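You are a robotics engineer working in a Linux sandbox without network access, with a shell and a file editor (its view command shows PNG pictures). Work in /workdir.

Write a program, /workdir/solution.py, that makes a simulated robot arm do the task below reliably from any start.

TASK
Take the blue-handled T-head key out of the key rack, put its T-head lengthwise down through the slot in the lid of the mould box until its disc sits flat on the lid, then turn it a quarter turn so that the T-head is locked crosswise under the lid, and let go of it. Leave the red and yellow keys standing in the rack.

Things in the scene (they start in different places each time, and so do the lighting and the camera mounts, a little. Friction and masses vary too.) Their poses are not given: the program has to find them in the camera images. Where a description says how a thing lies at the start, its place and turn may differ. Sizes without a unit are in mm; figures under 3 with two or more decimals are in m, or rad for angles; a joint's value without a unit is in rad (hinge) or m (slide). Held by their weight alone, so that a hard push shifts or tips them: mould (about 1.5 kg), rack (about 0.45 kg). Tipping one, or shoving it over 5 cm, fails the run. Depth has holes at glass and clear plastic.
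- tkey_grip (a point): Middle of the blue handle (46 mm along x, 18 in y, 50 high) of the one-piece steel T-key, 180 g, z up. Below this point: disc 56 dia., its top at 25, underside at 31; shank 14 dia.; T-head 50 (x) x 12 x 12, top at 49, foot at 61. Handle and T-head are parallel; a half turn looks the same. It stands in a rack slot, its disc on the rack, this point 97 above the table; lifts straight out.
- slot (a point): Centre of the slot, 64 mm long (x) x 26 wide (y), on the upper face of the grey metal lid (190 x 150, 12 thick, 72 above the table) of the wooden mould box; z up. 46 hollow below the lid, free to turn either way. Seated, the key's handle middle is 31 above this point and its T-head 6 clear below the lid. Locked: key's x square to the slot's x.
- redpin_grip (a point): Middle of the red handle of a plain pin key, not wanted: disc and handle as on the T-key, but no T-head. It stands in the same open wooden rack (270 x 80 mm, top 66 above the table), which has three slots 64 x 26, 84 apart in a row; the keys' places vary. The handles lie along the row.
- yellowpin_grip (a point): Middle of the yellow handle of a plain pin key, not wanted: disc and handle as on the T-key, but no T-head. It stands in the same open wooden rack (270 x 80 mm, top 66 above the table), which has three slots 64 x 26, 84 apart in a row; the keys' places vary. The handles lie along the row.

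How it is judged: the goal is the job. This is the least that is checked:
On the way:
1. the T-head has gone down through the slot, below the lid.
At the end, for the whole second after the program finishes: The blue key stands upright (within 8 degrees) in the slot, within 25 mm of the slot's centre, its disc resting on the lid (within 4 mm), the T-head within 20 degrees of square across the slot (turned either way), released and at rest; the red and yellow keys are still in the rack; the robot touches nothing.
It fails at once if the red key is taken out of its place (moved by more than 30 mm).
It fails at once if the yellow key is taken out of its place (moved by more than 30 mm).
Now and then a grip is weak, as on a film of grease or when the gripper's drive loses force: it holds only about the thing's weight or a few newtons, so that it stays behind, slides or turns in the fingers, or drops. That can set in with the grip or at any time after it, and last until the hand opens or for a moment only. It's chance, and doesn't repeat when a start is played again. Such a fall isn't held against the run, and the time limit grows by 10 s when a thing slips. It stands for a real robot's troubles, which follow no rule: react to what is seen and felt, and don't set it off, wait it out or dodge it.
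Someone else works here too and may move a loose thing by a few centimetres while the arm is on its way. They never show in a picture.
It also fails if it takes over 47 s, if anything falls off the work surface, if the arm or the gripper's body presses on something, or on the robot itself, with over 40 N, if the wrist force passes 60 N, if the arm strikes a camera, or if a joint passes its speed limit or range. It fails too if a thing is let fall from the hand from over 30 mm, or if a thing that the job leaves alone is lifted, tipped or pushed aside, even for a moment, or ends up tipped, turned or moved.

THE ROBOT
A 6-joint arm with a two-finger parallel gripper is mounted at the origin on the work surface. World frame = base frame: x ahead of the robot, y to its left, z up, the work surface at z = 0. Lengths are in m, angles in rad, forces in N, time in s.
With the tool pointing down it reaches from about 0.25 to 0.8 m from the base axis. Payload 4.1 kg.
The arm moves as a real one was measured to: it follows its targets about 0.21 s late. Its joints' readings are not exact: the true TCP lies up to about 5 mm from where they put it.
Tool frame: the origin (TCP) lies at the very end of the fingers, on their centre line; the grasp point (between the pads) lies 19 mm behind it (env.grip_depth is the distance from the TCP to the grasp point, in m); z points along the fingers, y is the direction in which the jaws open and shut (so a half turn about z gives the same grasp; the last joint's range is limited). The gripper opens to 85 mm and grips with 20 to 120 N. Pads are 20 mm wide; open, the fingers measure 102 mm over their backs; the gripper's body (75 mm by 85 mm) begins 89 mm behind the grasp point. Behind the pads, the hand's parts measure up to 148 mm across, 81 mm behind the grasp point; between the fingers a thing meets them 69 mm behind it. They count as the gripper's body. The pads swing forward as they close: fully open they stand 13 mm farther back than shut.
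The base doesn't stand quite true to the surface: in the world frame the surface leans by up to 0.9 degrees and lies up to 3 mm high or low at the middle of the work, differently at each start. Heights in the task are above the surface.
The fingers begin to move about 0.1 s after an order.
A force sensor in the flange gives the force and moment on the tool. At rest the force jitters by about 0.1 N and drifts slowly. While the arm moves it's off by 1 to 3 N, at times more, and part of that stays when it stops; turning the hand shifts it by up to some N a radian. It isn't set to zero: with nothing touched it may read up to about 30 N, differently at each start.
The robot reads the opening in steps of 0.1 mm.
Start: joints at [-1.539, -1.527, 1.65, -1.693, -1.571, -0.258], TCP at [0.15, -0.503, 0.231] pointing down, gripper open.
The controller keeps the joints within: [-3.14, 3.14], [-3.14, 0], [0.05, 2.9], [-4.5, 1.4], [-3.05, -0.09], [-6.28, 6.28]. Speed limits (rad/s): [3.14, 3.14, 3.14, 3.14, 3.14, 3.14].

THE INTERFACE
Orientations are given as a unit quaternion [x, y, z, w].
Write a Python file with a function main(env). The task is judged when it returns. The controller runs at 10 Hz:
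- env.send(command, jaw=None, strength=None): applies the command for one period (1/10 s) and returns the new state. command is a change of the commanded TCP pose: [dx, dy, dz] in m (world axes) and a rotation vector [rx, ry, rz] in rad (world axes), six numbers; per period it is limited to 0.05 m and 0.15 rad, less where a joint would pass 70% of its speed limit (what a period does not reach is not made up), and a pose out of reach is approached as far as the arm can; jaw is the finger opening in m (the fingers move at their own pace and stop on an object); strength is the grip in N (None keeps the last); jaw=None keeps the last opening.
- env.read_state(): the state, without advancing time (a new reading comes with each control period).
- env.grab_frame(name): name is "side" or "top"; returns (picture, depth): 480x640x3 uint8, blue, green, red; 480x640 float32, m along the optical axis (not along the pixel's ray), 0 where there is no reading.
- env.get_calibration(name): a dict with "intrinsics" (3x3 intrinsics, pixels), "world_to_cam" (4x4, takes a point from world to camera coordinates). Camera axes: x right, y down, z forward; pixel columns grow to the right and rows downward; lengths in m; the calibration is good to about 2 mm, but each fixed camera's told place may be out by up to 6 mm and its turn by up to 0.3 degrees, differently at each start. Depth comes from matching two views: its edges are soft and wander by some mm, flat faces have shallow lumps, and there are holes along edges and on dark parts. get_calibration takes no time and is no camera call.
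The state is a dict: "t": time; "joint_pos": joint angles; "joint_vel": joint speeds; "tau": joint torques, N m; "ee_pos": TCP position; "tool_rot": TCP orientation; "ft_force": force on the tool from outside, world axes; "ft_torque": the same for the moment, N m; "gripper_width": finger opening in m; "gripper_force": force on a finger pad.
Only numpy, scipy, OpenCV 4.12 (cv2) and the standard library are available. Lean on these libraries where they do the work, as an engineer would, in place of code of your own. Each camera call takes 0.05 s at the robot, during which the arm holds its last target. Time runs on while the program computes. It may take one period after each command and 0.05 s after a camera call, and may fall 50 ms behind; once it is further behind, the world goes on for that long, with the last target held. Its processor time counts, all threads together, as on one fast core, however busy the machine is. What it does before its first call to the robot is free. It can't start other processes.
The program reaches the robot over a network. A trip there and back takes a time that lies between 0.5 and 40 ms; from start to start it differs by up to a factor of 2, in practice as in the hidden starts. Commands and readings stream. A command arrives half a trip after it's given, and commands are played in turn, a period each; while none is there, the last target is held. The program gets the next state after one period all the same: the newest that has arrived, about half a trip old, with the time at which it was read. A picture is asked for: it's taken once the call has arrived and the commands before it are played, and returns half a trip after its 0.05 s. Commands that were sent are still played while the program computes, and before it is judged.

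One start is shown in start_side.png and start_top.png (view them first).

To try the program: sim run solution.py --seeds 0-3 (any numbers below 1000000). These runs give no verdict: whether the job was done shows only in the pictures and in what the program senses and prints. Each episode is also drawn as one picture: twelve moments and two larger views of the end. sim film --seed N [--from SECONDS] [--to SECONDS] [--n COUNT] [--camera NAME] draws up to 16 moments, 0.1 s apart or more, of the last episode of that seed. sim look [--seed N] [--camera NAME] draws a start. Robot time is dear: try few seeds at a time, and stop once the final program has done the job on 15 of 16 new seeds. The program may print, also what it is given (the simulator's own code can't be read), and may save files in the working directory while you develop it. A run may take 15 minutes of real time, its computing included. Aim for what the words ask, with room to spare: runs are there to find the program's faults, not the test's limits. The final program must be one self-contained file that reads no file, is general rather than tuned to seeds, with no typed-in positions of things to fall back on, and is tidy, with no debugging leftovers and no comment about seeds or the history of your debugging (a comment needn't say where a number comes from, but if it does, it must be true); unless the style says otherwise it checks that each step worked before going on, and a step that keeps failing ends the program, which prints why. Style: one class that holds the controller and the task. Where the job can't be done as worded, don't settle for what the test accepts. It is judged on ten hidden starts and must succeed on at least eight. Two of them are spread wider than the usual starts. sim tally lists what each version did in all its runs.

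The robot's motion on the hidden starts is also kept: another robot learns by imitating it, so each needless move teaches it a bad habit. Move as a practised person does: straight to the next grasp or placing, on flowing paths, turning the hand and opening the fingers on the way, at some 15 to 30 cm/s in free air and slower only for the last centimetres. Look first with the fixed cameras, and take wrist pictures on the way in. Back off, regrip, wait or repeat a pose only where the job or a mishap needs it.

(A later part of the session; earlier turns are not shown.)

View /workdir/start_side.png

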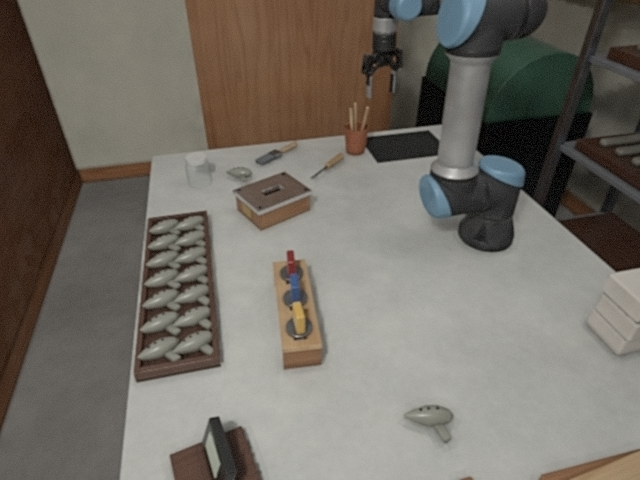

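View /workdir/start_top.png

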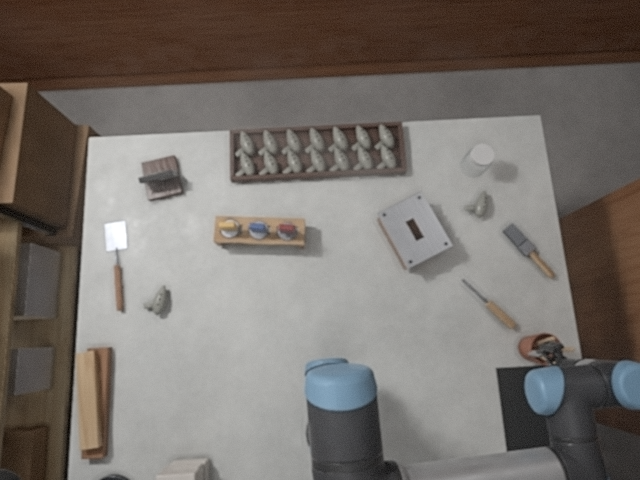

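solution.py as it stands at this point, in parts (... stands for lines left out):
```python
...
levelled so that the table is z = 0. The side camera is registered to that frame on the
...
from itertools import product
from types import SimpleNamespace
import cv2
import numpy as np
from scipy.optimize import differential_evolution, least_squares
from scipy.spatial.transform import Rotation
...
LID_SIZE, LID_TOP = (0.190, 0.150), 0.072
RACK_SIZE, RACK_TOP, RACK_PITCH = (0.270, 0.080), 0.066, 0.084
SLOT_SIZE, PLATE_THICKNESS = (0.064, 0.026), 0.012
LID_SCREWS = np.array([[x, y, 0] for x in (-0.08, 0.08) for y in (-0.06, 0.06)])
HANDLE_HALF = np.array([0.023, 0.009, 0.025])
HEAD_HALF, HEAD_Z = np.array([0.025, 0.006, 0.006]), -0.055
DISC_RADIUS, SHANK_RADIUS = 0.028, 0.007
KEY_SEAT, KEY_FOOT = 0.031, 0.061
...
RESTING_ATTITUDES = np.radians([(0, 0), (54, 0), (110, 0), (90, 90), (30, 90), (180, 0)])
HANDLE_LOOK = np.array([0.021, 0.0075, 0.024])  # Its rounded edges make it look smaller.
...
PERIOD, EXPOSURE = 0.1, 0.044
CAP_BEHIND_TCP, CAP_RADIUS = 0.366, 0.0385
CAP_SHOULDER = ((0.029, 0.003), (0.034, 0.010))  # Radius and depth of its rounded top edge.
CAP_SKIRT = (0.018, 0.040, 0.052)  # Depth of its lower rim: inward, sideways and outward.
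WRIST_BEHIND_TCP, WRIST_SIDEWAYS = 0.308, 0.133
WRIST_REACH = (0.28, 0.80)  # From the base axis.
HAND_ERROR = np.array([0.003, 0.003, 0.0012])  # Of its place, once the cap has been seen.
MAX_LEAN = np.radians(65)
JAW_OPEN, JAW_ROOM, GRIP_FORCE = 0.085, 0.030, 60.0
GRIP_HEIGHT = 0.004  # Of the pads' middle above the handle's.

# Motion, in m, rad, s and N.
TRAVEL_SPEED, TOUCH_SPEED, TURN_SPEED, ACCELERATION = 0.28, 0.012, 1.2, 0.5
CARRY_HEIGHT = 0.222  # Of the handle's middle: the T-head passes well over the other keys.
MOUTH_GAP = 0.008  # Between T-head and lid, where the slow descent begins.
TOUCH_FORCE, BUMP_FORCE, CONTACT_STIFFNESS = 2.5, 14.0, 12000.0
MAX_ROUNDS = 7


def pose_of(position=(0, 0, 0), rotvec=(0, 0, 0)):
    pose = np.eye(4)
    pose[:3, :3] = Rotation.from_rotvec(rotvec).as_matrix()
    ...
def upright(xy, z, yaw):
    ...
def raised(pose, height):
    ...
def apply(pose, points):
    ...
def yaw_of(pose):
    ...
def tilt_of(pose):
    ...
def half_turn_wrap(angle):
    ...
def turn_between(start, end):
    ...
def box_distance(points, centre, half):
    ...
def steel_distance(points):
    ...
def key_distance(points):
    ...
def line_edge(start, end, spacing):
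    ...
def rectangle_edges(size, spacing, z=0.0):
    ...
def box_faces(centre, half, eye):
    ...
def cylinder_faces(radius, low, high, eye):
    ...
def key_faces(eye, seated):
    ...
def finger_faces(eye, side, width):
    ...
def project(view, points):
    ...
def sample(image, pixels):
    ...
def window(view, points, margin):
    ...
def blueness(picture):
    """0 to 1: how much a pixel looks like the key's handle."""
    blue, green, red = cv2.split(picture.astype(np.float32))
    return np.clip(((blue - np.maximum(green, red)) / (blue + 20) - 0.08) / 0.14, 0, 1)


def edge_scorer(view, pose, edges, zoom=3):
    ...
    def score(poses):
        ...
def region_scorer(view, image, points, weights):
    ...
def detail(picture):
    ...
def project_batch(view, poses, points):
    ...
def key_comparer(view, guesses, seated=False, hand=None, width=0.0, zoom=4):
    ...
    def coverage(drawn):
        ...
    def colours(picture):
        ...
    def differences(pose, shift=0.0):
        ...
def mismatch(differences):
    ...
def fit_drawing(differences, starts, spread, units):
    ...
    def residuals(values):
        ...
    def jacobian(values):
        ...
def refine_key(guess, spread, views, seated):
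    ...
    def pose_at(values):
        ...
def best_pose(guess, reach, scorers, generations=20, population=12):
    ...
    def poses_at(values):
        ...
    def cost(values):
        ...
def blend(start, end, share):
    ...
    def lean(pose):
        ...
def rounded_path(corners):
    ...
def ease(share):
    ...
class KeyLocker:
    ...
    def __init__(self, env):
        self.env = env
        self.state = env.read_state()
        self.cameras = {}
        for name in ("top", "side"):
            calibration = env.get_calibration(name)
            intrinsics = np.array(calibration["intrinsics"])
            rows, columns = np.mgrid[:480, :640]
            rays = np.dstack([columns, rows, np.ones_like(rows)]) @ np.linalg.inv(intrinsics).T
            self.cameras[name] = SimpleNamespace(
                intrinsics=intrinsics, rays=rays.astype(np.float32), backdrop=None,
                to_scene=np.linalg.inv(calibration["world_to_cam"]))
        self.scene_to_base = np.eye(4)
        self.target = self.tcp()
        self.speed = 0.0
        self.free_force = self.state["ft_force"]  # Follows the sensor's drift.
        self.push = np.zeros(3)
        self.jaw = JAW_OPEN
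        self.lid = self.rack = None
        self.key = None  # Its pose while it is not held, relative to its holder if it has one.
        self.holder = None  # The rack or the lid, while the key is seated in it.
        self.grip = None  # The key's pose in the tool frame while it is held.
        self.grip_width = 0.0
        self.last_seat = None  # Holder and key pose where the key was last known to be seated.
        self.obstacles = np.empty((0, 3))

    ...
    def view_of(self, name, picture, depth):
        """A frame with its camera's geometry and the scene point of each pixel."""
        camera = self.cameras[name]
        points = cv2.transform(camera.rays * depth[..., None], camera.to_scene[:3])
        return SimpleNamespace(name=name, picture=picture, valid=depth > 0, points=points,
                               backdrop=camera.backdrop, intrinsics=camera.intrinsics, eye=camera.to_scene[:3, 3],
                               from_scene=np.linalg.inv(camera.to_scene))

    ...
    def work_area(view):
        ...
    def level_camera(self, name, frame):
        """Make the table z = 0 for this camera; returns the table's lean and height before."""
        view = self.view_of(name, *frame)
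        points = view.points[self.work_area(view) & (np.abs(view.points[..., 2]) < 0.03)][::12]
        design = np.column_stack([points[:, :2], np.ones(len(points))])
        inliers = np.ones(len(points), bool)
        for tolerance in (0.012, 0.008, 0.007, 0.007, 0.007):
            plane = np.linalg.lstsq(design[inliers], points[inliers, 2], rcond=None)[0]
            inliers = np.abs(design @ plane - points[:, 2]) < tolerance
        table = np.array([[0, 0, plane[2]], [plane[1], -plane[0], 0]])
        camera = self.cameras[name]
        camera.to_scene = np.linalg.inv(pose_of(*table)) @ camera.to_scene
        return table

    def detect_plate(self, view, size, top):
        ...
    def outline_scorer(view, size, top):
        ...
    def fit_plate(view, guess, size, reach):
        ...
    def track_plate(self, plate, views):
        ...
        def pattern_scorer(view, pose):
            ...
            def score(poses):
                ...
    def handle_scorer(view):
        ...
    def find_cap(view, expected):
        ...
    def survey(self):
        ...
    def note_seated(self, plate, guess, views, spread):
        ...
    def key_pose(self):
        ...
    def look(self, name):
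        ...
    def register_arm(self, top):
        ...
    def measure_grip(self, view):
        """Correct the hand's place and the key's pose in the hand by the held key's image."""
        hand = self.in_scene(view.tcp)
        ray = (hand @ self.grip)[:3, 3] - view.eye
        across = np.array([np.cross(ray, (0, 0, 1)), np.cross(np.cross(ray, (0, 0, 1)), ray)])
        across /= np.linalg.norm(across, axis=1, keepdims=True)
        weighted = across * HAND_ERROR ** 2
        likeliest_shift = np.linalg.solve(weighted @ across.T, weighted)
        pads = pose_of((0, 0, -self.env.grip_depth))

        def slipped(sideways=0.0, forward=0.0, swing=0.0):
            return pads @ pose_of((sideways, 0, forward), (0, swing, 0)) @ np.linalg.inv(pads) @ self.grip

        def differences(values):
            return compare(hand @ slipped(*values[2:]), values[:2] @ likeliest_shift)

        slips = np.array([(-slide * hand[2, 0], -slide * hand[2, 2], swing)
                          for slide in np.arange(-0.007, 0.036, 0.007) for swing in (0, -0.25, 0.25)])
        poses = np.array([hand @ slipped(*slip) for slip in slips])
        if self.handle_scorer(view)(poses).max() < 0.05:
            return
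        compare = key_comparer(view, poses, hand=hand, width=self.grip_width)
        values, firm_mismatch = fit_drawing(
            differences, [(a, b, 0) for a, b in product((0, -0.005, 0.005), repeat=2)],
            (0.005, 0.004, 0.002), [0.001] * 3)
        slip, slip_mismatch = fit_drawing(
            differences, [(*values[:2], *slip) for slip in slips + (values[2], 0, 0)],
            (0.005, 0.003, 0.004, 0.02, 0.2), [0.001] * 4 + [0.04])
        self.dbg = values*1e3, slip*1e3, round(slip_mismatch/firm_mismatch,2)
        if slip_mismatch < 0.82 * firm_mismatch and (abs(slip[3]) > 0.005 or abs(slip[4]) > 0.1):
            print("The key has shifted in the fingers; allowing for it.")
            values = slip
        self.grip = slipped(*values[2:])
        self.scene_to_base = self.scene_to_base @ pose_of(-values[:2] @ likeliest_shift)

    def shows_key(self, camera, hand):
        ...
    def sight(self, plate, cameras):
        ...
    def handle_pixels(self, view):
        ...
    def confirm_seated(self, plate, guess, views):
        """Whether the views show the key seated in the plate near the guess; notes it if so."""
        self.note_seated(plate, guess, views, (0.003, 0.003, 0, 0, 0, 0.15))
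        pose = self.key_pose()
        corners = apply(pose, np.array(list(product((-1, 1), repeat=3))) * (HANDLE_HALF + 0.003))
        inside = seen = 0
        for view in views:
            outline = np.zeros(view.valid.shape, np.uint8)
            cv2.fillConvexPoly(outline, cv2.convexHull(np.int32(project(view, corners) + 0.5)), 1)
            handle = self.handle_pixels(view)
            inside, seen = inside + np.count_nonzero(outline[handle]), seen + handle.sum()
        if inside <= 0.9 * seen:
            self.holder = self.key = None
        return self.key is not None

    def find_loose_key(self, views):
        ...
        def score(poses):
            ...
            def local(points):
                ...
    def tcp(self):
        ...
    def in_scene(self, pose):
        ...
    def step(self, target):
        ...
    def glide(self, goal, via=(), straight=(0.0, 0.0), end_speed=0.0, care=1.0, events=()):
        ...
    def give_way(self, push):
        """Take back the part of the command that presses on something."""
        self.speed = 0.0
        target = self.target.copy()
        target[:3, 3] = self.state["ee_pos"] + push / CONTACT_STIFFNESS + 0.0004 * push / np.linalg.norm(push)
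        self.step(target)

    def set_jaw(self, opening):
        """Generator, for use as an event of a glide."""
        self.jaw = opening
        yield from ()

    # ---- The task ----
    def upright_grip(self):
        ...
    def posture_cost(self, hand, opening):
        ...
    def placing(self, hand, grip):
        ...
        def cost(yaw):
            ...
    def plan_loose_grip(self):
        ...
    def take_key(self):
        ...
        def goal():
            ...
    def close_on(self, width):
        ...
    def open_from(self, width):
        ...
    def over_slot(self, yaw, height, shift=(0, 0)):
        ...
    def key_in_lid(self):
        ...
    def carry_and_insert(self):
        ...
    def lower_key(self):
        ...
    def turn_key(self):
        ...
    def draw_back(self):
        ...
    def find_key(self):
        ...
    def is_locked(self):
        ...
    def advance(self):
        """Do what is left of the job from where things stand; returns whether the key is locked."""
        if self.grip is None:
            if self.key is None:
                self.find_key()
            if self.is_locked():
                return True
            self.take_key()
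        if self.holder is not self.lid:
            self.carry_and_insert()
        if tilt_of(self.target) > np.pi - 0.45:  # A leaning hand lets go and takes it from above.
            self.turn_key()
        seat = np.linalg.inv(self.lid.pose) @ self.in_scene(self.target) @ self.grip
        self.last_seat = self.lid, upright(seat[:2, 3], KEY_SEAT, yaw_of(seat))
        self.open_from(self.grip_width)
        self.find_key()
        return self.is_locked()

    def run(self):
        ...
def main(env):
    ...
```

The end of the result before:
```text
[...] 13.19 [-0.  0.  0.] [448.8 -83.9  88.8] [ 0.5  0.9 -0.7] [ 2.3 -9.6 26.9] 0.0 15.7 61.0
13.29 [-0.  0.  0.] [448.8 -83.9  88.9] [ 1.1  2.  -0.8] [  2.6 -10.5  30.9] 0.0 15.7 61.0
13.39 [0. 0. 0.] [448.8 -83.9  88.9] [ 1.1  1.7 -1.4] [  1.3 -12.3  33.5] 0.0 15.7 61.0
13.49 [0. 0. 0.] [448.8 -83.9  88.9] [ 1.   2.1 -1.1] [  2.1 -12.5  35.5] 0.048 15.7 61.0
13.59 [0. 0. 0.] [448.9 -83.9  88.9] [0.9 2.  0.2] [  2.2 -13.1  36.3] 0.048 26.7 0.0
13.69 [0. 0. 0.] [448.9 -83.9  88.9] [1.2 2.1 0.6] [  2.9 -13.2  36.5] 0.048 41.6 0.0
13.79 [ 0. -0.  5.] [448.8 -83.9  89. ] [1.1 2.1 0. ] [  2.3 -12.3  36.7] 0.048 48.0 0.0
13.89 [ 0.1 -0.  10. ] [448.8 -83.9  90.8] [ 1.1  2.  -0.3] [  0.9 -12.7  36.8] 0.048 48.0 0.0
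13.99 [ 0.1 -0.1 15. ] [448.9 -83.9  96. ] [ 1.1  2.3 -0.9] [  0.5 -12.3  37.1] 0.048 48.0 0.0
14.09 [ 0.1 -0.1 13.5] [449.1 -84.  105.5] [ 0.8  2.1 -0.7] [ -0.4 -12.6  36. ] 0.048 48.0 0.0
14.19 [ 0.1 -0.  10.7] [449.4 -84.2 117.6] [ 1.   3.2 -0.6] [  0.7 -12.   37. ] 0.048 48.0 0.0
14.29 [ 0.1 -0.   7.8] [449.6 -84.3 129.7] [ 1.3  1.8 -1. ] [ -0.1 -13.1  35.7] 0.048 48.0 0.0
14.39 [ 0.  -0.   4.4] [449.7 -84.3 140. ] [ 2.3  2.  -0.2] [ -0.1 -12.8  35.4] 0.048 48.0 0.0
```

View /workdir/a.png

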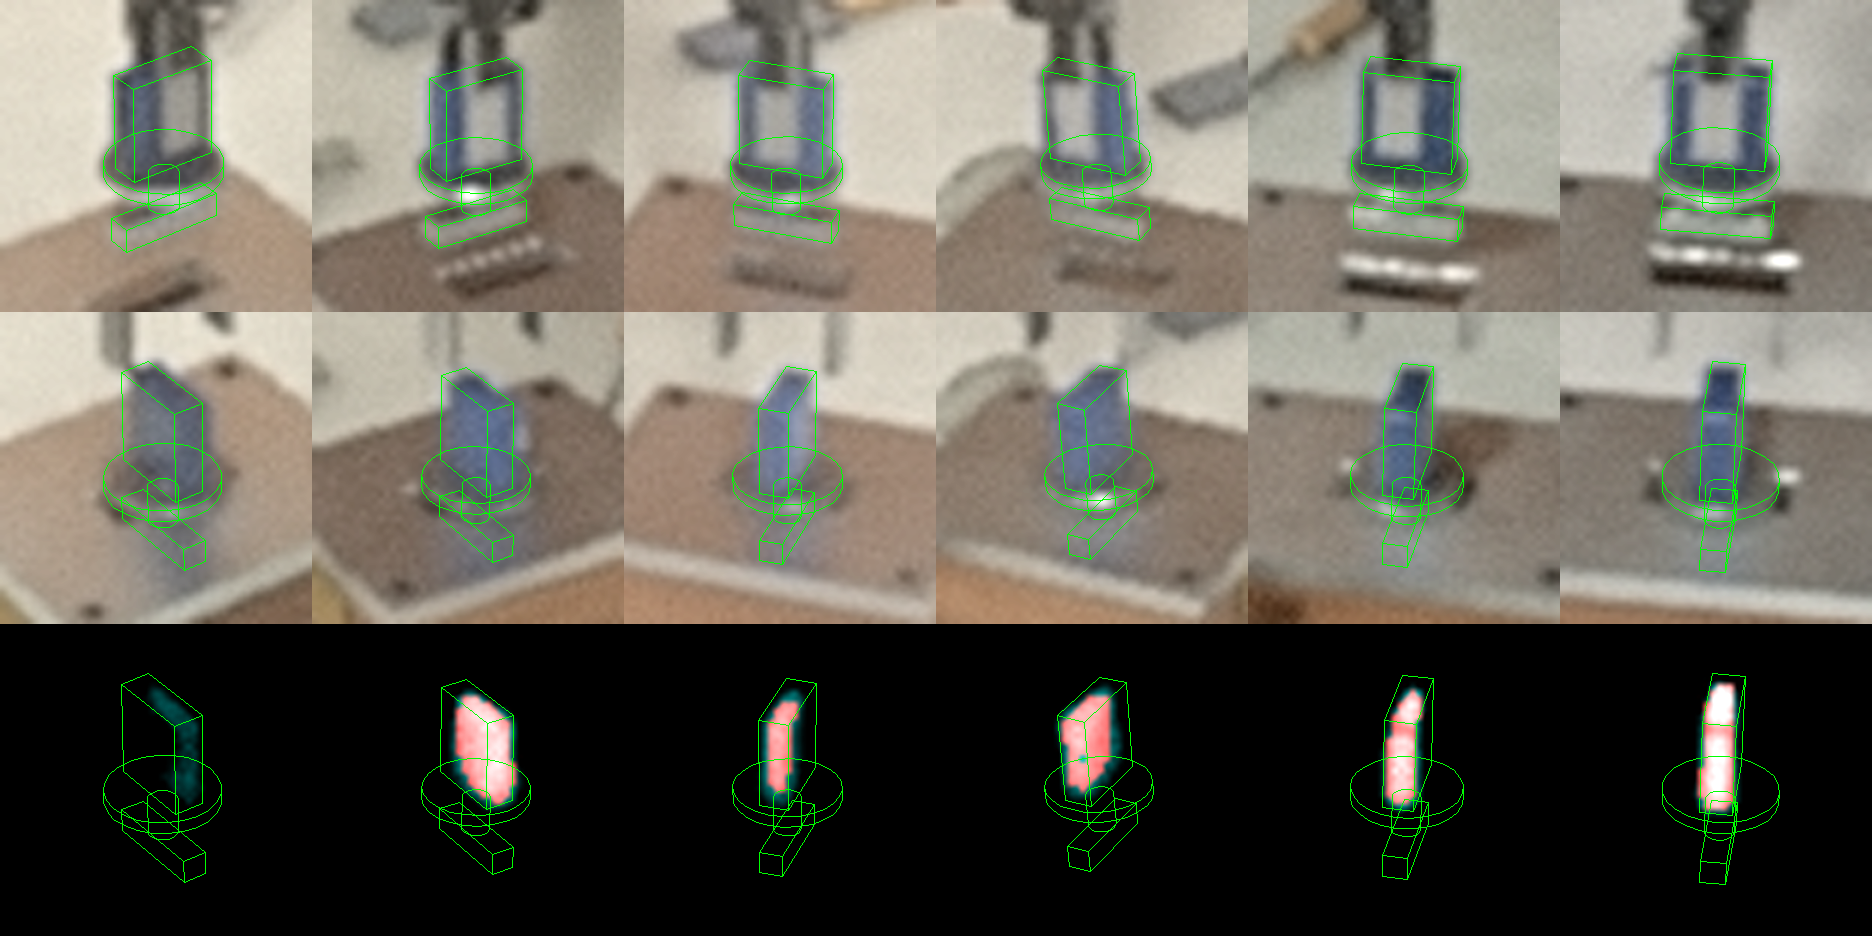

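```bash
cd /workdir; python3 - <<'E'
exec(open('ed.py').read())
rep("backdrop=None,","backdrop=None, balance=np.eye(3),")
rep("name=name, picture=picture, valid=depth > 0, points=points,","name=name, picture=cv2.transform(picture, camera.balance),\n                               valid=depth > 0, points=points,")
rep('''        points = view.points[self.work_area(view) & (np.abs(view.points[..., 2]) < 0.03)][::12]
''','''        low = self.work_area(view) & (np.abs(view.points[..., 2]) < 0.03)
        points, colours = view.points[low][::12], view.picture[low][::12]
''')
rep("Make the table z = 0 for this camera; returns the table's lean and height before.","Make the table grey and z = 0 for this camera; returns its height and lean before.")
rep("        return table\n","        tone = np.median(colours[inliers], axis=0)\n        camera.balance = np.diag(np.clip(tone.mean() / tone, 0.85, 1.15))\n        return table\n")
rep("- 0.08) / 0.14, 0, 1)","- 0.07) / 0.14, 0, 1)")
rep('''        self.note_seated(plate, guess, views, (0.003, 0.003, 0, 0, 0, 0.15))
''','''        from_above = any(view.name == "top" for view in views)  # The side view tells its yaw poorly.
        self.note_seated(plate, guess, views, (0.003, 0.003, 0, 0, 0, 0.15 * from_above))
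''')
rep('''        self.last_seat = self.lid, upright(seat[:2, 3], KEY_SEAT, yaw_of(seat))
''','''        square_in_fingers = self.state["gripper_width"] < self.grip_width + 0.005
        self.last_seat = (self.lid, upright(seat[:2, 3], KEY_SEAT, yaw_of(seat))) if square_in_fingers else None
''')
cut("        target = self.target.copy()\n        target[:3, 3] = self.state","    def set_jaw",'''        touching, away = self.state["ee_pos"], push / np.linalg.norm(push)
        for relief in (0.002, 0.0005):  # More at first, to brake the lagging arm.
            self.step(pose_of(touching + relief * away - self.target[:3, 3]) @ self.target)

''')
rep("TOUCH_FORCE, BUMP_FORCE, CONTACT_STIFFNESS = 2.5, 14.0, 12000.0","TOUCH_FORCE, BUMP_FORCE = 2.5, 14.0")
rep("(poses).max() < 0.05","(poses).max() < 0.03")
save()
E
cat > t8.py <<'E'
exec(open('rl.py').read())
rng=np.random.default_rng(0)
for f in sorted(glob.glob('data/r_*')):
    d,k=load(f);o=[]
    for pl,ids in((k.rack,(2,3)),(k.rack,(4,)),(k.lid,(7,))):
        vs=[view(k,i) for i in ids];k.track_plate(pl,vs);P=pl.pose;e=[]
        for _ in range(8):
            a=rng.uniform(0,6.28);pl.pose=P@upright(rng.uniform(.012,.045)*np.array([np.cos(a),np.sin(a)]),0,rng.uniform(-.15,.15));k.track_plate(pl,vs);e.append(np.linalg.norm(rel(P,pl.pose)))
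        pl.pose=P;o.append(np.sort(e)[-2:])
    print(f,*o,k.key[:2,3]*1e3)
E
python3 t8.py
cat > drop.txt <<'E'
    dropped=False
    def carry_and_insert(s):
        if not s.dropped:
            s.dropped=True;u=(abs(s.env.cal['top']['world_to_cam'][0][3])*1e4)%1;y0=s.target[1,3];y=y0+(s.lid.pose[1,3]-y0)*(.05+.9*u);send=s.env.send;n=[2];s.p('drop at',round(u,2))
            def f(c,jaw=None,strength=None):
                if s.state['ee_pos'][1]<y and n[0]: n[0]-=1;jaw=.024
                return send(c,jaw,strength)
            s.env.send=f
        super().carry_and_insert()
E
(cat solution.py; sed '/#EXTRA/r drop.txt' rec.txt) > dev.py; sim run dev.py --seeds 14-19
```

```text
data/r_0.00515.pkl [0.1 0.2] [0.2 0.3] [0.6 0.6] [-84.   -0.1]
data/r_0.00517.pkl [0.2 0.2] [0.6 0.6] [0.4 0.4] [79.2  2.7]
data/r_0.00689.pkl [0.2 0.3] [0.2 0.3] [0.2 0.2] [-1.   1.7]
data/r_0.00819.pkl [0.2 0.3] [0.4 0.4] [0.2 0.3] [-1.  -0.6]
data/r_0.01249.pkl [0.2 0.3] [0.7 0.7] [0.2 0.2] [85.   3.4]
data/r_0.01750.pkl [0.2 0.2] [0.1 0.1] [0.2 0.2] [-0.1 -0.2]
data/r_0.02183.pkl [0.3 0.4] [0.5 0.5] [0.4 0.5] [-81.7   1.8]
data/r_0.02453.pkl [0.1 0.1] [0.3 0.3] [0.1 0.1] [82.5 -0.7]
data/r_0.04050.pkl [0.6 0.6] [0.7 0.7] [0.2 0.2] [-84.  -0.]
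data/r_0.04568.pkl [0.1 0.1] [0.1 0.1] [0.1 0.2] [-0.1  0. ]
data/r_0.04686.pkl [0.3 0.3] [0.2 0.2] [0.1 0.2] [-3.2  0.8]
data/r_0.04978.pkl [0.1 0.1] [0.1 0.2] [0.3 0.4] [2.  2.5]
data/r_0.05773.pkl [0.5 0.6] [0.4 0.5] [0.1 0.2] [84.  0.]
data/r_0.06182.pkl [0.1 0.1] [0.1 0.1] [0.3 0.3] [-2.6  2. ]
seed 14: ran (44.26 s, 1.39 s of it while the program computed)
  peaks (forces smoothed over 0.04 s; joint_speed as a share of its limit): {'wrist_N': 16.17, 'joint_speed': 0.69}
  printed:
    3.73 cap [ 4.4 -2.7 -3.6]
    5.26 drop at 0.11
    Going on after a setback: the key slipped out of the fingers.
    7.32 seated (0.27, 0.08) False False
    8.83 loose (array([584.9,  88.9,  14.6]), np.float64(111.0), array([-0. ,  0.9, -0.4]))
    8.83 plan 0.046 [-0.  -4.3 -9.4] [51.4 60. ] [-0.7 -0.2 -0.6] 1.592054129967061 (np.float64(1.6092485352403), 3.141592653589793)
    17.95 cap [0. 0. 0.]
    18.22 grip side [-6.2  3.5 -0.8] [-6.6  3.5 -1.3  0.4 13.3] 0.98
    18.22 grip top [-6.2 -6.7 -1.1] [-5.9 -5.  -1.   1.6 56.8] 0.92
    18.80 cap [-0.  0.  0.]
    19.06 grip side [-4.1 -0.  -3.9] [-4.  -0.1 -3.9 -0.  -7.9] 0.99
    19.06 grip top [ 4.  -1.5 -0.3] [  3.8  -1.    0.5   1.1 -24.1] 0.97
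    21.24 lower False [-15.1   0.9  64.2]
    The T-head met the lid; aiming again.
    21.50 cap [-0. -0.  0.]
    21.77 grip side [-4.5  1.8 -2.4] [-3.9  0.7 -2.8 -1.4 10.7] 0.98
    21.77 grip top [ 0.9 -3.9  0.7] [  1.3  -3.5   1.6   0.4 -11.8] 0.98
    23.74 lower False [-14.8   0.9  62.5]
    The T-head met the lid; aiming again.
    24.01 cap [-0.  0.  0.]
    24.27 grip side [-3.6  2.5 -1.8] [-3.6  2.5 -1.8  0.   0. ] 1.0
    24.27 grip top [ 0.6 -3.9  0.3] [ 0.6 -3.9  0.3  0.   0. ] 1.0
    26.32 lower False [-15.    6.9  61.7]
    The T-head met the lid; aiming again.
    26.58 cap [ 0. -0.  0.]
    26.84 grip side [-4.5  1.  -4.1] [-4.5  1.  -4.1  0.   0.1] 0.99
    26.84 grip top [ 2.4 -2.6  1.8] [  2.8  -4.6   4.1  -1.5 -29.5] 0.97
    28.93 lower False [-14.9  -5.1  62.4]
    The T-head met the lid; aiming again.
    29.20 cap [0. 0. 0.]
    29.47 grip side [-4.1  0.4 -5.1] [-3.  -1.6 -5.2 -2.9 14.8] 0.95
    29.47 grip top [ 3.5 -1.3  0.6] [  3.   -4.7  -2.9  -3.4 -41.9] 0.93
    33.58 lower True [-9.2  1.2 34.3]
    34.85 seated (0.19, 0.15) True [  -8.6    0.6   31.    -0.    -0.  -180. ]
    Going on after a setback: the key is not yet locked.
    36.76 cap [-0. -0.  0.]
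    42.84 moved (0.19, 0.15) [-0.2 20.  -1.3]
    42.84 seated (0.19, 0.15) True [-19.4  -0.4  31.    0.    0.   88.4]
    The blue key is locked in the lid.
    data/r_0.00211.pkl
seed 15: ran (18.93 s, 0.78 s of it while the program computed)
  peaks (forces smoothed over 0.04 s; joint_speed as a share of its limit): {'wrist_N': 8.56, 'joint_speed': 0.52}
  printed:
    3.22 cap [ 2.7 -3.4 -1.1]
    4.75 drop at 0.13
    Going on after a setback: the key slipped out of the fingers.
    6.82 seated (0.27, 0.08) False False
    8.14 loose False
    10.03 loose False
    Going on after a setback: the blue key is not to be seen.
    10.37 seated (0.27, 0.08) False False
    10.69 loose False
    12.58 loose False
    Going on after a setback: the blue key is not to be seen.
    12.81 seated (0.27, 0.08) False False
    13.13 loose False
    15.02 loose False
    Going on after a setback: the blue key is not to be seen.
    15.23 seated (0.27, 0.08) False False
    15.55 loose False
    17.45 loose False
    Giving up: the blue key is not to be seen.
    data/r_0.01811.pkl
seed 16: ran (30.05 s, 0.78 s of it while the program computed)
  peaks (forces smoothed over 0.04 s; joint_speed as a share of its limit): {'wrist_N': 10.29, 'joint_speed': 0.68}; upsets: ['mould was moved 20 mm at 1.9 s']
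  printed:
    3.74 cap [ 0.7  2.3 -2.9]
    5.38 drop at 0.47
    Going on after a setback: the key slipped out of the fingers.
    7.95 seated (0.27, 0.08) False False
    9.38 moved (0.19, 0.15) [-20.2  -0.1  -0.2]
    9.38 loose (array([545.3, -86.6,  22.9]), np.float64(95.0), array([ 1. ,  0.1, -0.1]))
    9.38 plan 0.018 [ -6.1   0.  -10.4] [55.3 40. ] [-0.8  0.  -0.6] 1.3394629185489777 (np.float64(0.6535470371152654), 0)
    17.52 cap [-0.  0.  0.]
    17.79 grip side [-4.   1.  -2.8] [ -2.5   2.6  -2.7   3.1 -19.7] 0.87
    18.46 grip side [-0.3  0.   0. ] [ 0.4  0.8 -0.3  1.4 11.6] 0.96
    21.76 lower True [ 2.8  0.9 31.1]
    22.93 seated (0.19, 0.15) True [ 3.6 -2.  31.   0.   0.   0. ]
    Going on after a setback: the key is not yet locked.
    23.69 cap [-0. -0.  0.]
    28.69 seated (0.19, 0.15) True [  6.3   0.3  31.    0.    0.  -90. ]
    The blue key is locked in the lid.
    data/r_0.01675.pkl
seed 17: ran (46.33 s, 1.5 s of it while the program computed)
  peaks (forces smoothed over 0.04 s; joint_speed as a share of its limit): {'wrist_N': 49.04, 'joint_speed': 0.46}
  printed:
    3.13 cap [ 6.3 -6.1 -5.3]
    4.66 drop at 0.76
    6.83 cap [-2.3 -4.4  1.5]
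    The key has shifted in the fingers; allowing for it.
    7.08 grip side [-1.5 -7.4 -1.5] [ -2.1 -10.6  -0.6  40.9  10.8] 0.32
    Going on after a setback: the key slipped out of the fingers.
    7.70 seated (0.27, 0.08) False False
    9.72 loose (array([ 545.4, -231.3,   80.3]), np.float64(92.0), array([-0.,  1., -0.]))
    9.72 plan 0.046 [ -0.  -16.3  -9.4] [31.8 60. ] [ 0.1  0.5 -0.9] 3.2392435568755484 (np.float64(1.4075122062354901), 0)
    Going on after a setback: the hand met something.
    21.48 cap [0. 0. 0.]
    21.74 grip side [-5.3 -5.4 15.3] [ -4.6  -3.4  24.4  -0.9 -18.9] 0.9
    21.74 grip top [ 5.  -0.5 15.8] [  3.4  -1.6  12.2  -5.7 -21.8] 0.87
    24.13 cap [0. 0. 0.]
    24.40 grip side [-3.5  4.8 -0.6] [  -2.7    2.9   -0.4   -8.8 -236.2] 0.95
    24.40 grip top [-4.2 -4.7  0.6] [-9.4 -8.6 -0.3 -7.7 16. ] 0.95
    26.62 lower False [-0.5  0.2 50.7]
    The T-head met the lid; aiming again.
    26.89 cap [0. 0. 0.]
    27.15 grip side [ 0.  -5.1 -0.3] [  -0.    -5.4   -5.4   -4.1 -264.8] 0.96
    27.15 grip top [5.5 2.2 0.2] [ 5.   2.1  0.9 -0.6 19.3] 0.99
    28.44 lower False [ 0.3 -0.3 58.9]
    The T-head met the lid; aiming again.
    28.71 cap [0. 0. 0.]
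    28.98 grip side [-1.2 -2.7  2.6] [  -1.1   -0.6    1.4   -4.4 -349.4] 0.87
    28.98 grip top [1.8 0.9 2.4] [ 1.5  0.8  3.  -0.  12.1] 0.99
    30.69 lower False [-0.1  6.2 54.6]
    The T-head met the lid; aiming again.
    30.95 cap [0. 0. 0.]
    31.22 grip side [-0.2 -4.3  0.6] [  -0.4   -1.8    1.5   -7.3 -417.2] 0.83
    31.22 grip top [4.  2.2 0.9] [  3.3   2.    1.7  -1.1 -26.4] 0.99
    32.14 lower False [ 0.  -6.1 62.6]
    The T-head met the lid; aiming again.
    32.41 cap [0. 0. 0.]
    32.67 grip side [-0.2  0.3 -0.4] [ -0.3   0.6   0.4  -1.2 -31.2] 0.99
    32.67 grip top [ 0.  -0.1  0. ] [-0.4 -0.6 -0.3 -0.9 -0. ] 0.99
    35.25 lower True [ 6.   0.5 32.3]
    36.42 seated (0.19, 0.15) True [ 4.4 -3.  31.   0.   0.   0. ]
    Going on after a setback: the key is not yet locked.
    38.08 cap [0. 0. 0.]
    44.97 moved (0.19, 0.15) [ 4.9 19.  -0.8]
    44.97 seated (0.19, 0.15) True [  1.7   1.8  31.   -0.   -0.  -90. ]
    The blue key is locked in the lid.
    data/r_0.02598.pkl
seed 18: ran (57.73 s, 2.33 s of it while the program computed)
  peaks (forces smoothed over 0.04 s; joint_speed as a share of its limit): {'wrist_N': 27.97, 'joint_speed': 0.43}; upsets: ['mould was moved 35 mm at 7.6 s']
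  printed:
    3.65 cap [ 1.5 -4.   2.6]
    5.18 drop at 0.81
    7.65 cap [-2.3 -4.3  1.8]
    7.82 moved (0.19, 0.15) [-16.2 -30.4  -0.3]
    Going on after a setback: the key slipped out of the fingers.
    8.38 seated (0.27, 0.08) False False
    10.02 loose (array([ 617.9, -339.3,   37.5]), np.float64(55.0), array([0.1, 0.8, 0.6]))
    10.02 plan 0.046 [ -0.   -9.4 -12.3] [25.6 30. ] [ 0.1 -0.4 -0.9] 0.19945869637929065 (np.float64(0.4130799480624193), 0)
    17.94 cap [ 0. -0.  0.]
    18.21 grip side [-2.3  5.2 -3.2] [ -2.4   4.4  -3.2  -2.  -83.3] 0.96
    18.21 grip top [ 1.3  1.1 -3. ] [  3.8   3.7  -1.9   7.4 -46.6] 0.93
    18.79 cap [-0.  0.  0.]
    19.06 grip side [ 1.4 -0.6  0.4] [ 1.  -2.5  0.4 -2.2 52.2] 0.97
    19.06 grip top [0.3 0.1 0.2] [  0.5   0.3   0.9   0.6 -53.4] 0.97
    22.12 lower True [ 0.1  0.7 30.9]
    23.28 seated (0.19, 0.15) False False
    25.02 loose (array([ 460.4, -239.7,  100.7]), np.float64(5.0), array([-0. ,  0.1,  1. ]))
    25.02 seated (0.19, 0.15) False False
    Going on after a setback: the key is not yet locked.
    25.02 plan 0.018 [ -9.    0.  -18.8] [5. 0.] [ 0.   0.1 -1. ] 0.007695550829631575 (np.float64(0.008901736105885268), 3.141592653589793)
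    31.67 cap [ 1.5 -2.9  2.2]
    31.93 grip side [-1.7  3.2 -2.5] [-1.7  3.2 -2.5  0.   0. ] 1.0
    32.40 grip side [-0.1  0.3  1.2] [ -0.1   0.7   1.2   0.8 -15.7] 0.99
    35.70 lower True [-0.1  0.5 28.3]
    38.67 seated (0.19, 0.15) False False
    40.40 loose (array([ 463.3, -234.5,  100.7]), np.float64(3.0), array([ 0. , -0.1,  1. ]))
    40.40 seated (0.19, 0.15) False False
    Going on after a setback: the key is not yet locked.
    40.40 plan 0.018 [ -9.    0.  -18.8] [3. 0.] [ 0.1 -0.  -1. ] 0.002824012788542927 (np.float64(0.15248837219263695), 0)
    Going on after a setback: the hand met something.
    Going on after a setback: the hand met something.
    Going on after a setback: the hand met something.
    49.16 cap [-0.3 -8.   1.9]
    49.42 grip side [-2.1  3.9  5.3] [ -1.9   4.    5.4   0.5 -11.6] 0.99
    50.79 grip side [ 0.1 -0.1  1.4] [  0.4   0.8   2.    2.7 -38.5] 0.97
    53.39 lower True [ 0.3  0.3 34.2]
    56.36 moved (0.19, 0.15) [-2.8 -3.3 18.9]
    56.36 seated (0.19, 0.15) True [  0.5  -8.   31.    0.    0.  -90. ]
    The blue key is locked in the lid.
    data/r_0.02468.pkl
seed 19: stopped at 47.00 s: out of time (47.0 s, 3.42 s of it while the program computed)
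  peaks (forces smoothed over 0.04 s; joint_speed as a share of its limit): {'wrist_N': 34.61, 'joint_speed': 0.67}
  printed:
    Traceback (most recent call last):
      File "/workdir/dev.py", line 1095, in main
        try: k.run()
             ~~~~~^^
      File "/workdir/dev.py", line 1032, in run
        if self.advance():
           ~~~~~~~~~~~~^^
      File "/workdir/dev.py", line 1013, in advance
        self.carry_and_insert()
        ~~~~~~~~~~~~~~~~~~~~~^^
      File "/workdir/dev.py", line 1091, in carry_and_insert
        super().carry_and_insert()
        ~~~~~~~~~~~~~~~~~~~~~~~~^^
      File "/workdir/dev.py", line 922, in carry_and_insert
        while not self.lower_key():
                  ~~~~~~~~~~~~~~^^
      File "/workdir/dev.py", line 1075, in lower_key
        r=super().lower_key();s.p('lower',r,s.key_in_lid()[:3,3]*1e3);return r
      File "/workdir/dev.py", line 942, in lower_key
        self.step(raised(self.target, -PERIOD * TOUCH_SPEED * (2.2 if in_slot else 1)))
        ~~~~~~~~~^^^^^^^^^^^^^^^^^^^^^^^^^^^^^^^^^^^^^^^^^^^^^^^^^^^^^^^^^^^^^^^^^^^^^^
      File "/workdir/dev.py", line 738, in step
        self.state = self.env.send(command, jaw=self.jaw, strength=GRIP_FORCE)
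                     ~~~~~~~~~~~~~^^^^^^^^^^^^^^^^^^^^^^^^^^^^^^^^^^^^^^^^^^^^
      File "/workdir/dev.py", line 1089, in f
        return send(c,jaw,strength)
      File "/workdir/dev.py", line 1060, in send
        st=s.e.send(c,jaw=jaw,strength=strength);s.log.append((np.array(c),jaw,st));return st
    Over: ended
    
    During handling of the above exception, another exception occurred:
    
    Traceback (most recent call last):
      File "/workdir/dev.py", line 1098, in main
        pickle.dump(dict(cal=r.cal,log=r.log,frames=r.frames),open(name,'wb'))
        ~~~~~~~~~~~^^^^^^^^^^^^^^^^^^^^^^^^^^^^^^^^^^^^^^^^^^^^^^^^^^^^^^^^^^^
    OSError: [Errno 27] File too large
    3.38 cap [-2.2 -4.7 -0.3]
    4.91 drop at 0.31
    Going on after a setback: the key slipped out of the fingers.
    7.08 seated (0.27, 0.08) False False
    9.11 loose (array([687.1,  34.4,  16. ]), np.float64(113.0), array([ 0.1,  0.9, -0.4]))
    Going on after a setback: the key lies where the hand can't take it.
    10.18 loose (array([687.2,  34.4,  16. ]), np.float64(113.0), array([ 0.1,  0.9, -0.4]))
    Going on after a setback: the key lies where the hand can't take it.
    11.18 loose (array([687.1,  34.7,  16.1]), np.float64(113.0), array([ 0.1,  0.9, -0.4]))
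    11.18 plan 0.046 [-0.  -1.3 -9.4] [53.3 60. ] [-0.5 -0.6 -0.6] 4.231512764201074 (np.float64(1.2943324650456218), 0)
    20.49 cap [-0.  0. -0.]
    20.76 grip side [-2.3  8.6 -8.6] [ -1.6   8.7 -12.   -0.4 113.5] 0.92
    20.76 grip top [-5.9  0.6 -0.2] [-5.9  0.8  0.   0.4 35.1] 0.97
    21.45 cap [0. 0. 0.]
    21.72 grip side [1.5 4.7 1.9] [ 1.5  5.6  2.2  0.4 21.9] 1.0
    21.72 grip top [-5.2 -0.4  1.6] [ -5.3  -0.4   1.6   0.  -15.4] 0.98
    23.21 lower False [17.  26.4 60.3]
    The T-head met the lid; aiming again.
    23.48 cap [0. 0. 0.]
    23.74 grip side [0.8 5.6 5.1] [ 1.1  6.4  4.2  0.3 71. ] 0.95
    23.74 grip top [-5.8 -4.4 -5.4] [ -8.9  -4.9  -7.1  -3.8 -93. ] 0.88
    24.98 lower False [17.2 26.1 62.2]
    The T-head met the lid; aiming again.
    25.24 cap [0. 0. 0.]
    25.51 grip side [-0.   3.  -0.2] [ 0.2  3.3 -1.3 -0.  67.5] 0.96
    25.51 grip top [-4.3 -1.7 -1.9] [ -5.2  -2.6  -5.1  -2.8 -91.1] 0.81
    26.62 lower False [17.  31.8 62.8]
    The T-head met the lid; aiming again.
    26.88 cap [0. 0. 0.]
    27.15 grip side [0.7 3.6 0.5] [ 1.4  4.5 -0.1  1.5 10.9] 0.99
    27.15 grip top [-0.9 -1.  -3.4] [-1.  -1.  -3.4  0.   0. ] 1.0
    28.33 lower False [17.  20.  63.7]
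    The T-head met the lid; aiming again.
    28.60 cap [0. 0. 0.]
    28.87 grip side [ 0.8  0.3 -3.6] [ 1.  -2.  -8.2 -1.3 55.1] 0.95
    28.87 grip top [-1.6  0.5  0.9] [  1.1   0.4   1.8   3.5 -91.5] 0.79
    29.98 lower False [23.  25.7 62.7]
    The T-head met the lid; aiming again.
    30.25 cap [ 0.  0. -0.]
    30.52 grip side [ 1.4  3.1 -0.6] [ 1.4  3.1 -0.6 -0.   0.6] 1.0
    30.52 grip top [-0.6 -0.9 -3.7] [ -2.3  -1.4  -3.2  -0.8 -79. ] 0.89
    31.63 lower False [11.1 26.1 64.8]
    Going on after a setback: the T-head does not go into the slot.
    32.40 cap [0. 0. 0.]
    32.67 grip side [0.3 1.2 2.7] [ 0.3  1.2  2.7 -0.   0.1] 1.0
    The key has shifted in the fingers; allowing for it.
    32.67 grip top [-4.9 -1.7  3.8] [ -8.2  -2.2   1.9  -5.1 -75.9] 0.81
    33.12 cap [0. 0. 0.]
    33.39 grip side [-1.3 -0.2  0.6] [-1.5  3.9  3.6  1.9 91.9] 0.91
    33.39 grip top [-0.8  0.3  0.3] [-0.8  0.3  0.3  0.   0. ] 1.0
    34.48 lower False [16.5 25.6 63.9]
    The T-head met the lid; aiming again.
    34.75 cap [0. 0. 0.]
    35.02 grip side [-0.6  4.2  1.9] [ -0.    6.3   0.6   2.  120.2] 0.92
    35.02 grip top [-6.1 -4.1 -3.6] [ -5.5  -3.9  -4.2   0.2 -33.3] 0.94
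    36.21 lower False [16.7 25.9 62.7]
    The T-head met the lid; aiming again.
    36.48 cap [0. 0. 0.]
    36.74 grip side [-0.5  4.7  1.6] [ -0.7   8.5   4.    1.7 124.7] 0.9
    36.74 grip top [-5.  -3.9 -2.2] [ -4.9  -3.9  -9.3  -4.9 -27.9] 0.92
    37.84 lower False [17.1 31.9 62.3]
    The T-head met the lid; aiming again.
    38.11 cap [ 0. -0.  0.]
    38.38 grip side [-1.2  4.7  1.4] [ -1.    6.1  -0.3   1.3 108. ] 0.92
    The key has shifted in the fingers; allowing for it.
    38.38 grip top [-3.  -3.2 -3. ] [ -3.6  -3.7  -9.3  -7.8 264.7] 0.77
    Going on after a setback: the hand met something.
    39.97 cap [ 0.  0. -0.]
    40.23 grip side [-2.4 -3.4  2.3] [  -0.3   -0.5    2.1    5.4 -110.4] 0.91
    The key has shifted in the fingers; allowing for it.
    40.23 grip top [ 5.2 -0.9 -1.7] [   4.4   -1.2    0.8    2.8 -194.5] 0.52
    40.81 cap [-0. -0.  0.]
    41.08 grip side [-3.7  0.8  2.1] [-3.2  1.3  1.5  0.7 25.3] 0.99
    41.08 grip top [ 1.1 -2.1 -4. ] [  1.5  -2.1  -4.5   0.5 -48.4] 0.93
    41.98 lower False [16.5 25.8 67. ]
    The T-head met the lid; aiming again.
    42.24 cap [ 0. -0.  0.]
    42.51 grip side [-2.   4.5  2.8] [-1.8  7.3  3.9  2.1 66.6] 0.94
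    The key has shifted in the fingers; allowing for it.
    42.51 grip top [-6.7 -5.6 -4.2] [ -8.3  -5.9 -10.8  -7.2 -91.6] 0.78
    Going on after a setback: the hand met something.
    43.88 cap [0. 0. 0.]
    44.14 grip side [-0.6 -6.6 -1.5] [  1.9  -4.   -8.6   1.6 301.2] 0.85
    44.14 grip top [10.   3.6 -0.2] [10.   3.6 -0.2  0.   0. ] 1.0
    44.69 cap [-0.  0.  0.]
    44.96 grip side [-1.  -5.4 -0.4] [ -0.7  -5.   -4.    0.4 131.4] 0.91
    44.96 grip top [4.9 3.5 1.6] [ 6.4  3.5  1.3  1.4 15.9] 0.98
    45.67 lower False [16.9 25.7 68.6]
    The T-head met the lid; aiming again.
    45.93 cap [ 0. -0. -0.]
    46.20 grip side [-0.   5.   1.5] [ -1.    5.4   3.   -1.2 113.2] 0.93
    46.20 grip top [-6.6 -3.9 -1.6] [ -6.5  -4.   -8.1  -4.6 -24.5] 0.93
    data/r_0.02393.pkl
seed 14 drawn, picture: /workdir/pics/film_35_14.png
seed 15 drawn, picture: /workdir/pics/film_35_15.png
seed 16 drawn, picture: /workdir/pics/film_35_16.png
seed 17 drawn, picture: /workdir/pics/film_35_17.png
seed 18 drawn, picture: /workdir/pics/film_35_18.png
seed 19 drawn, picture: /workdir/pics/film_35_19.png
6 run
```

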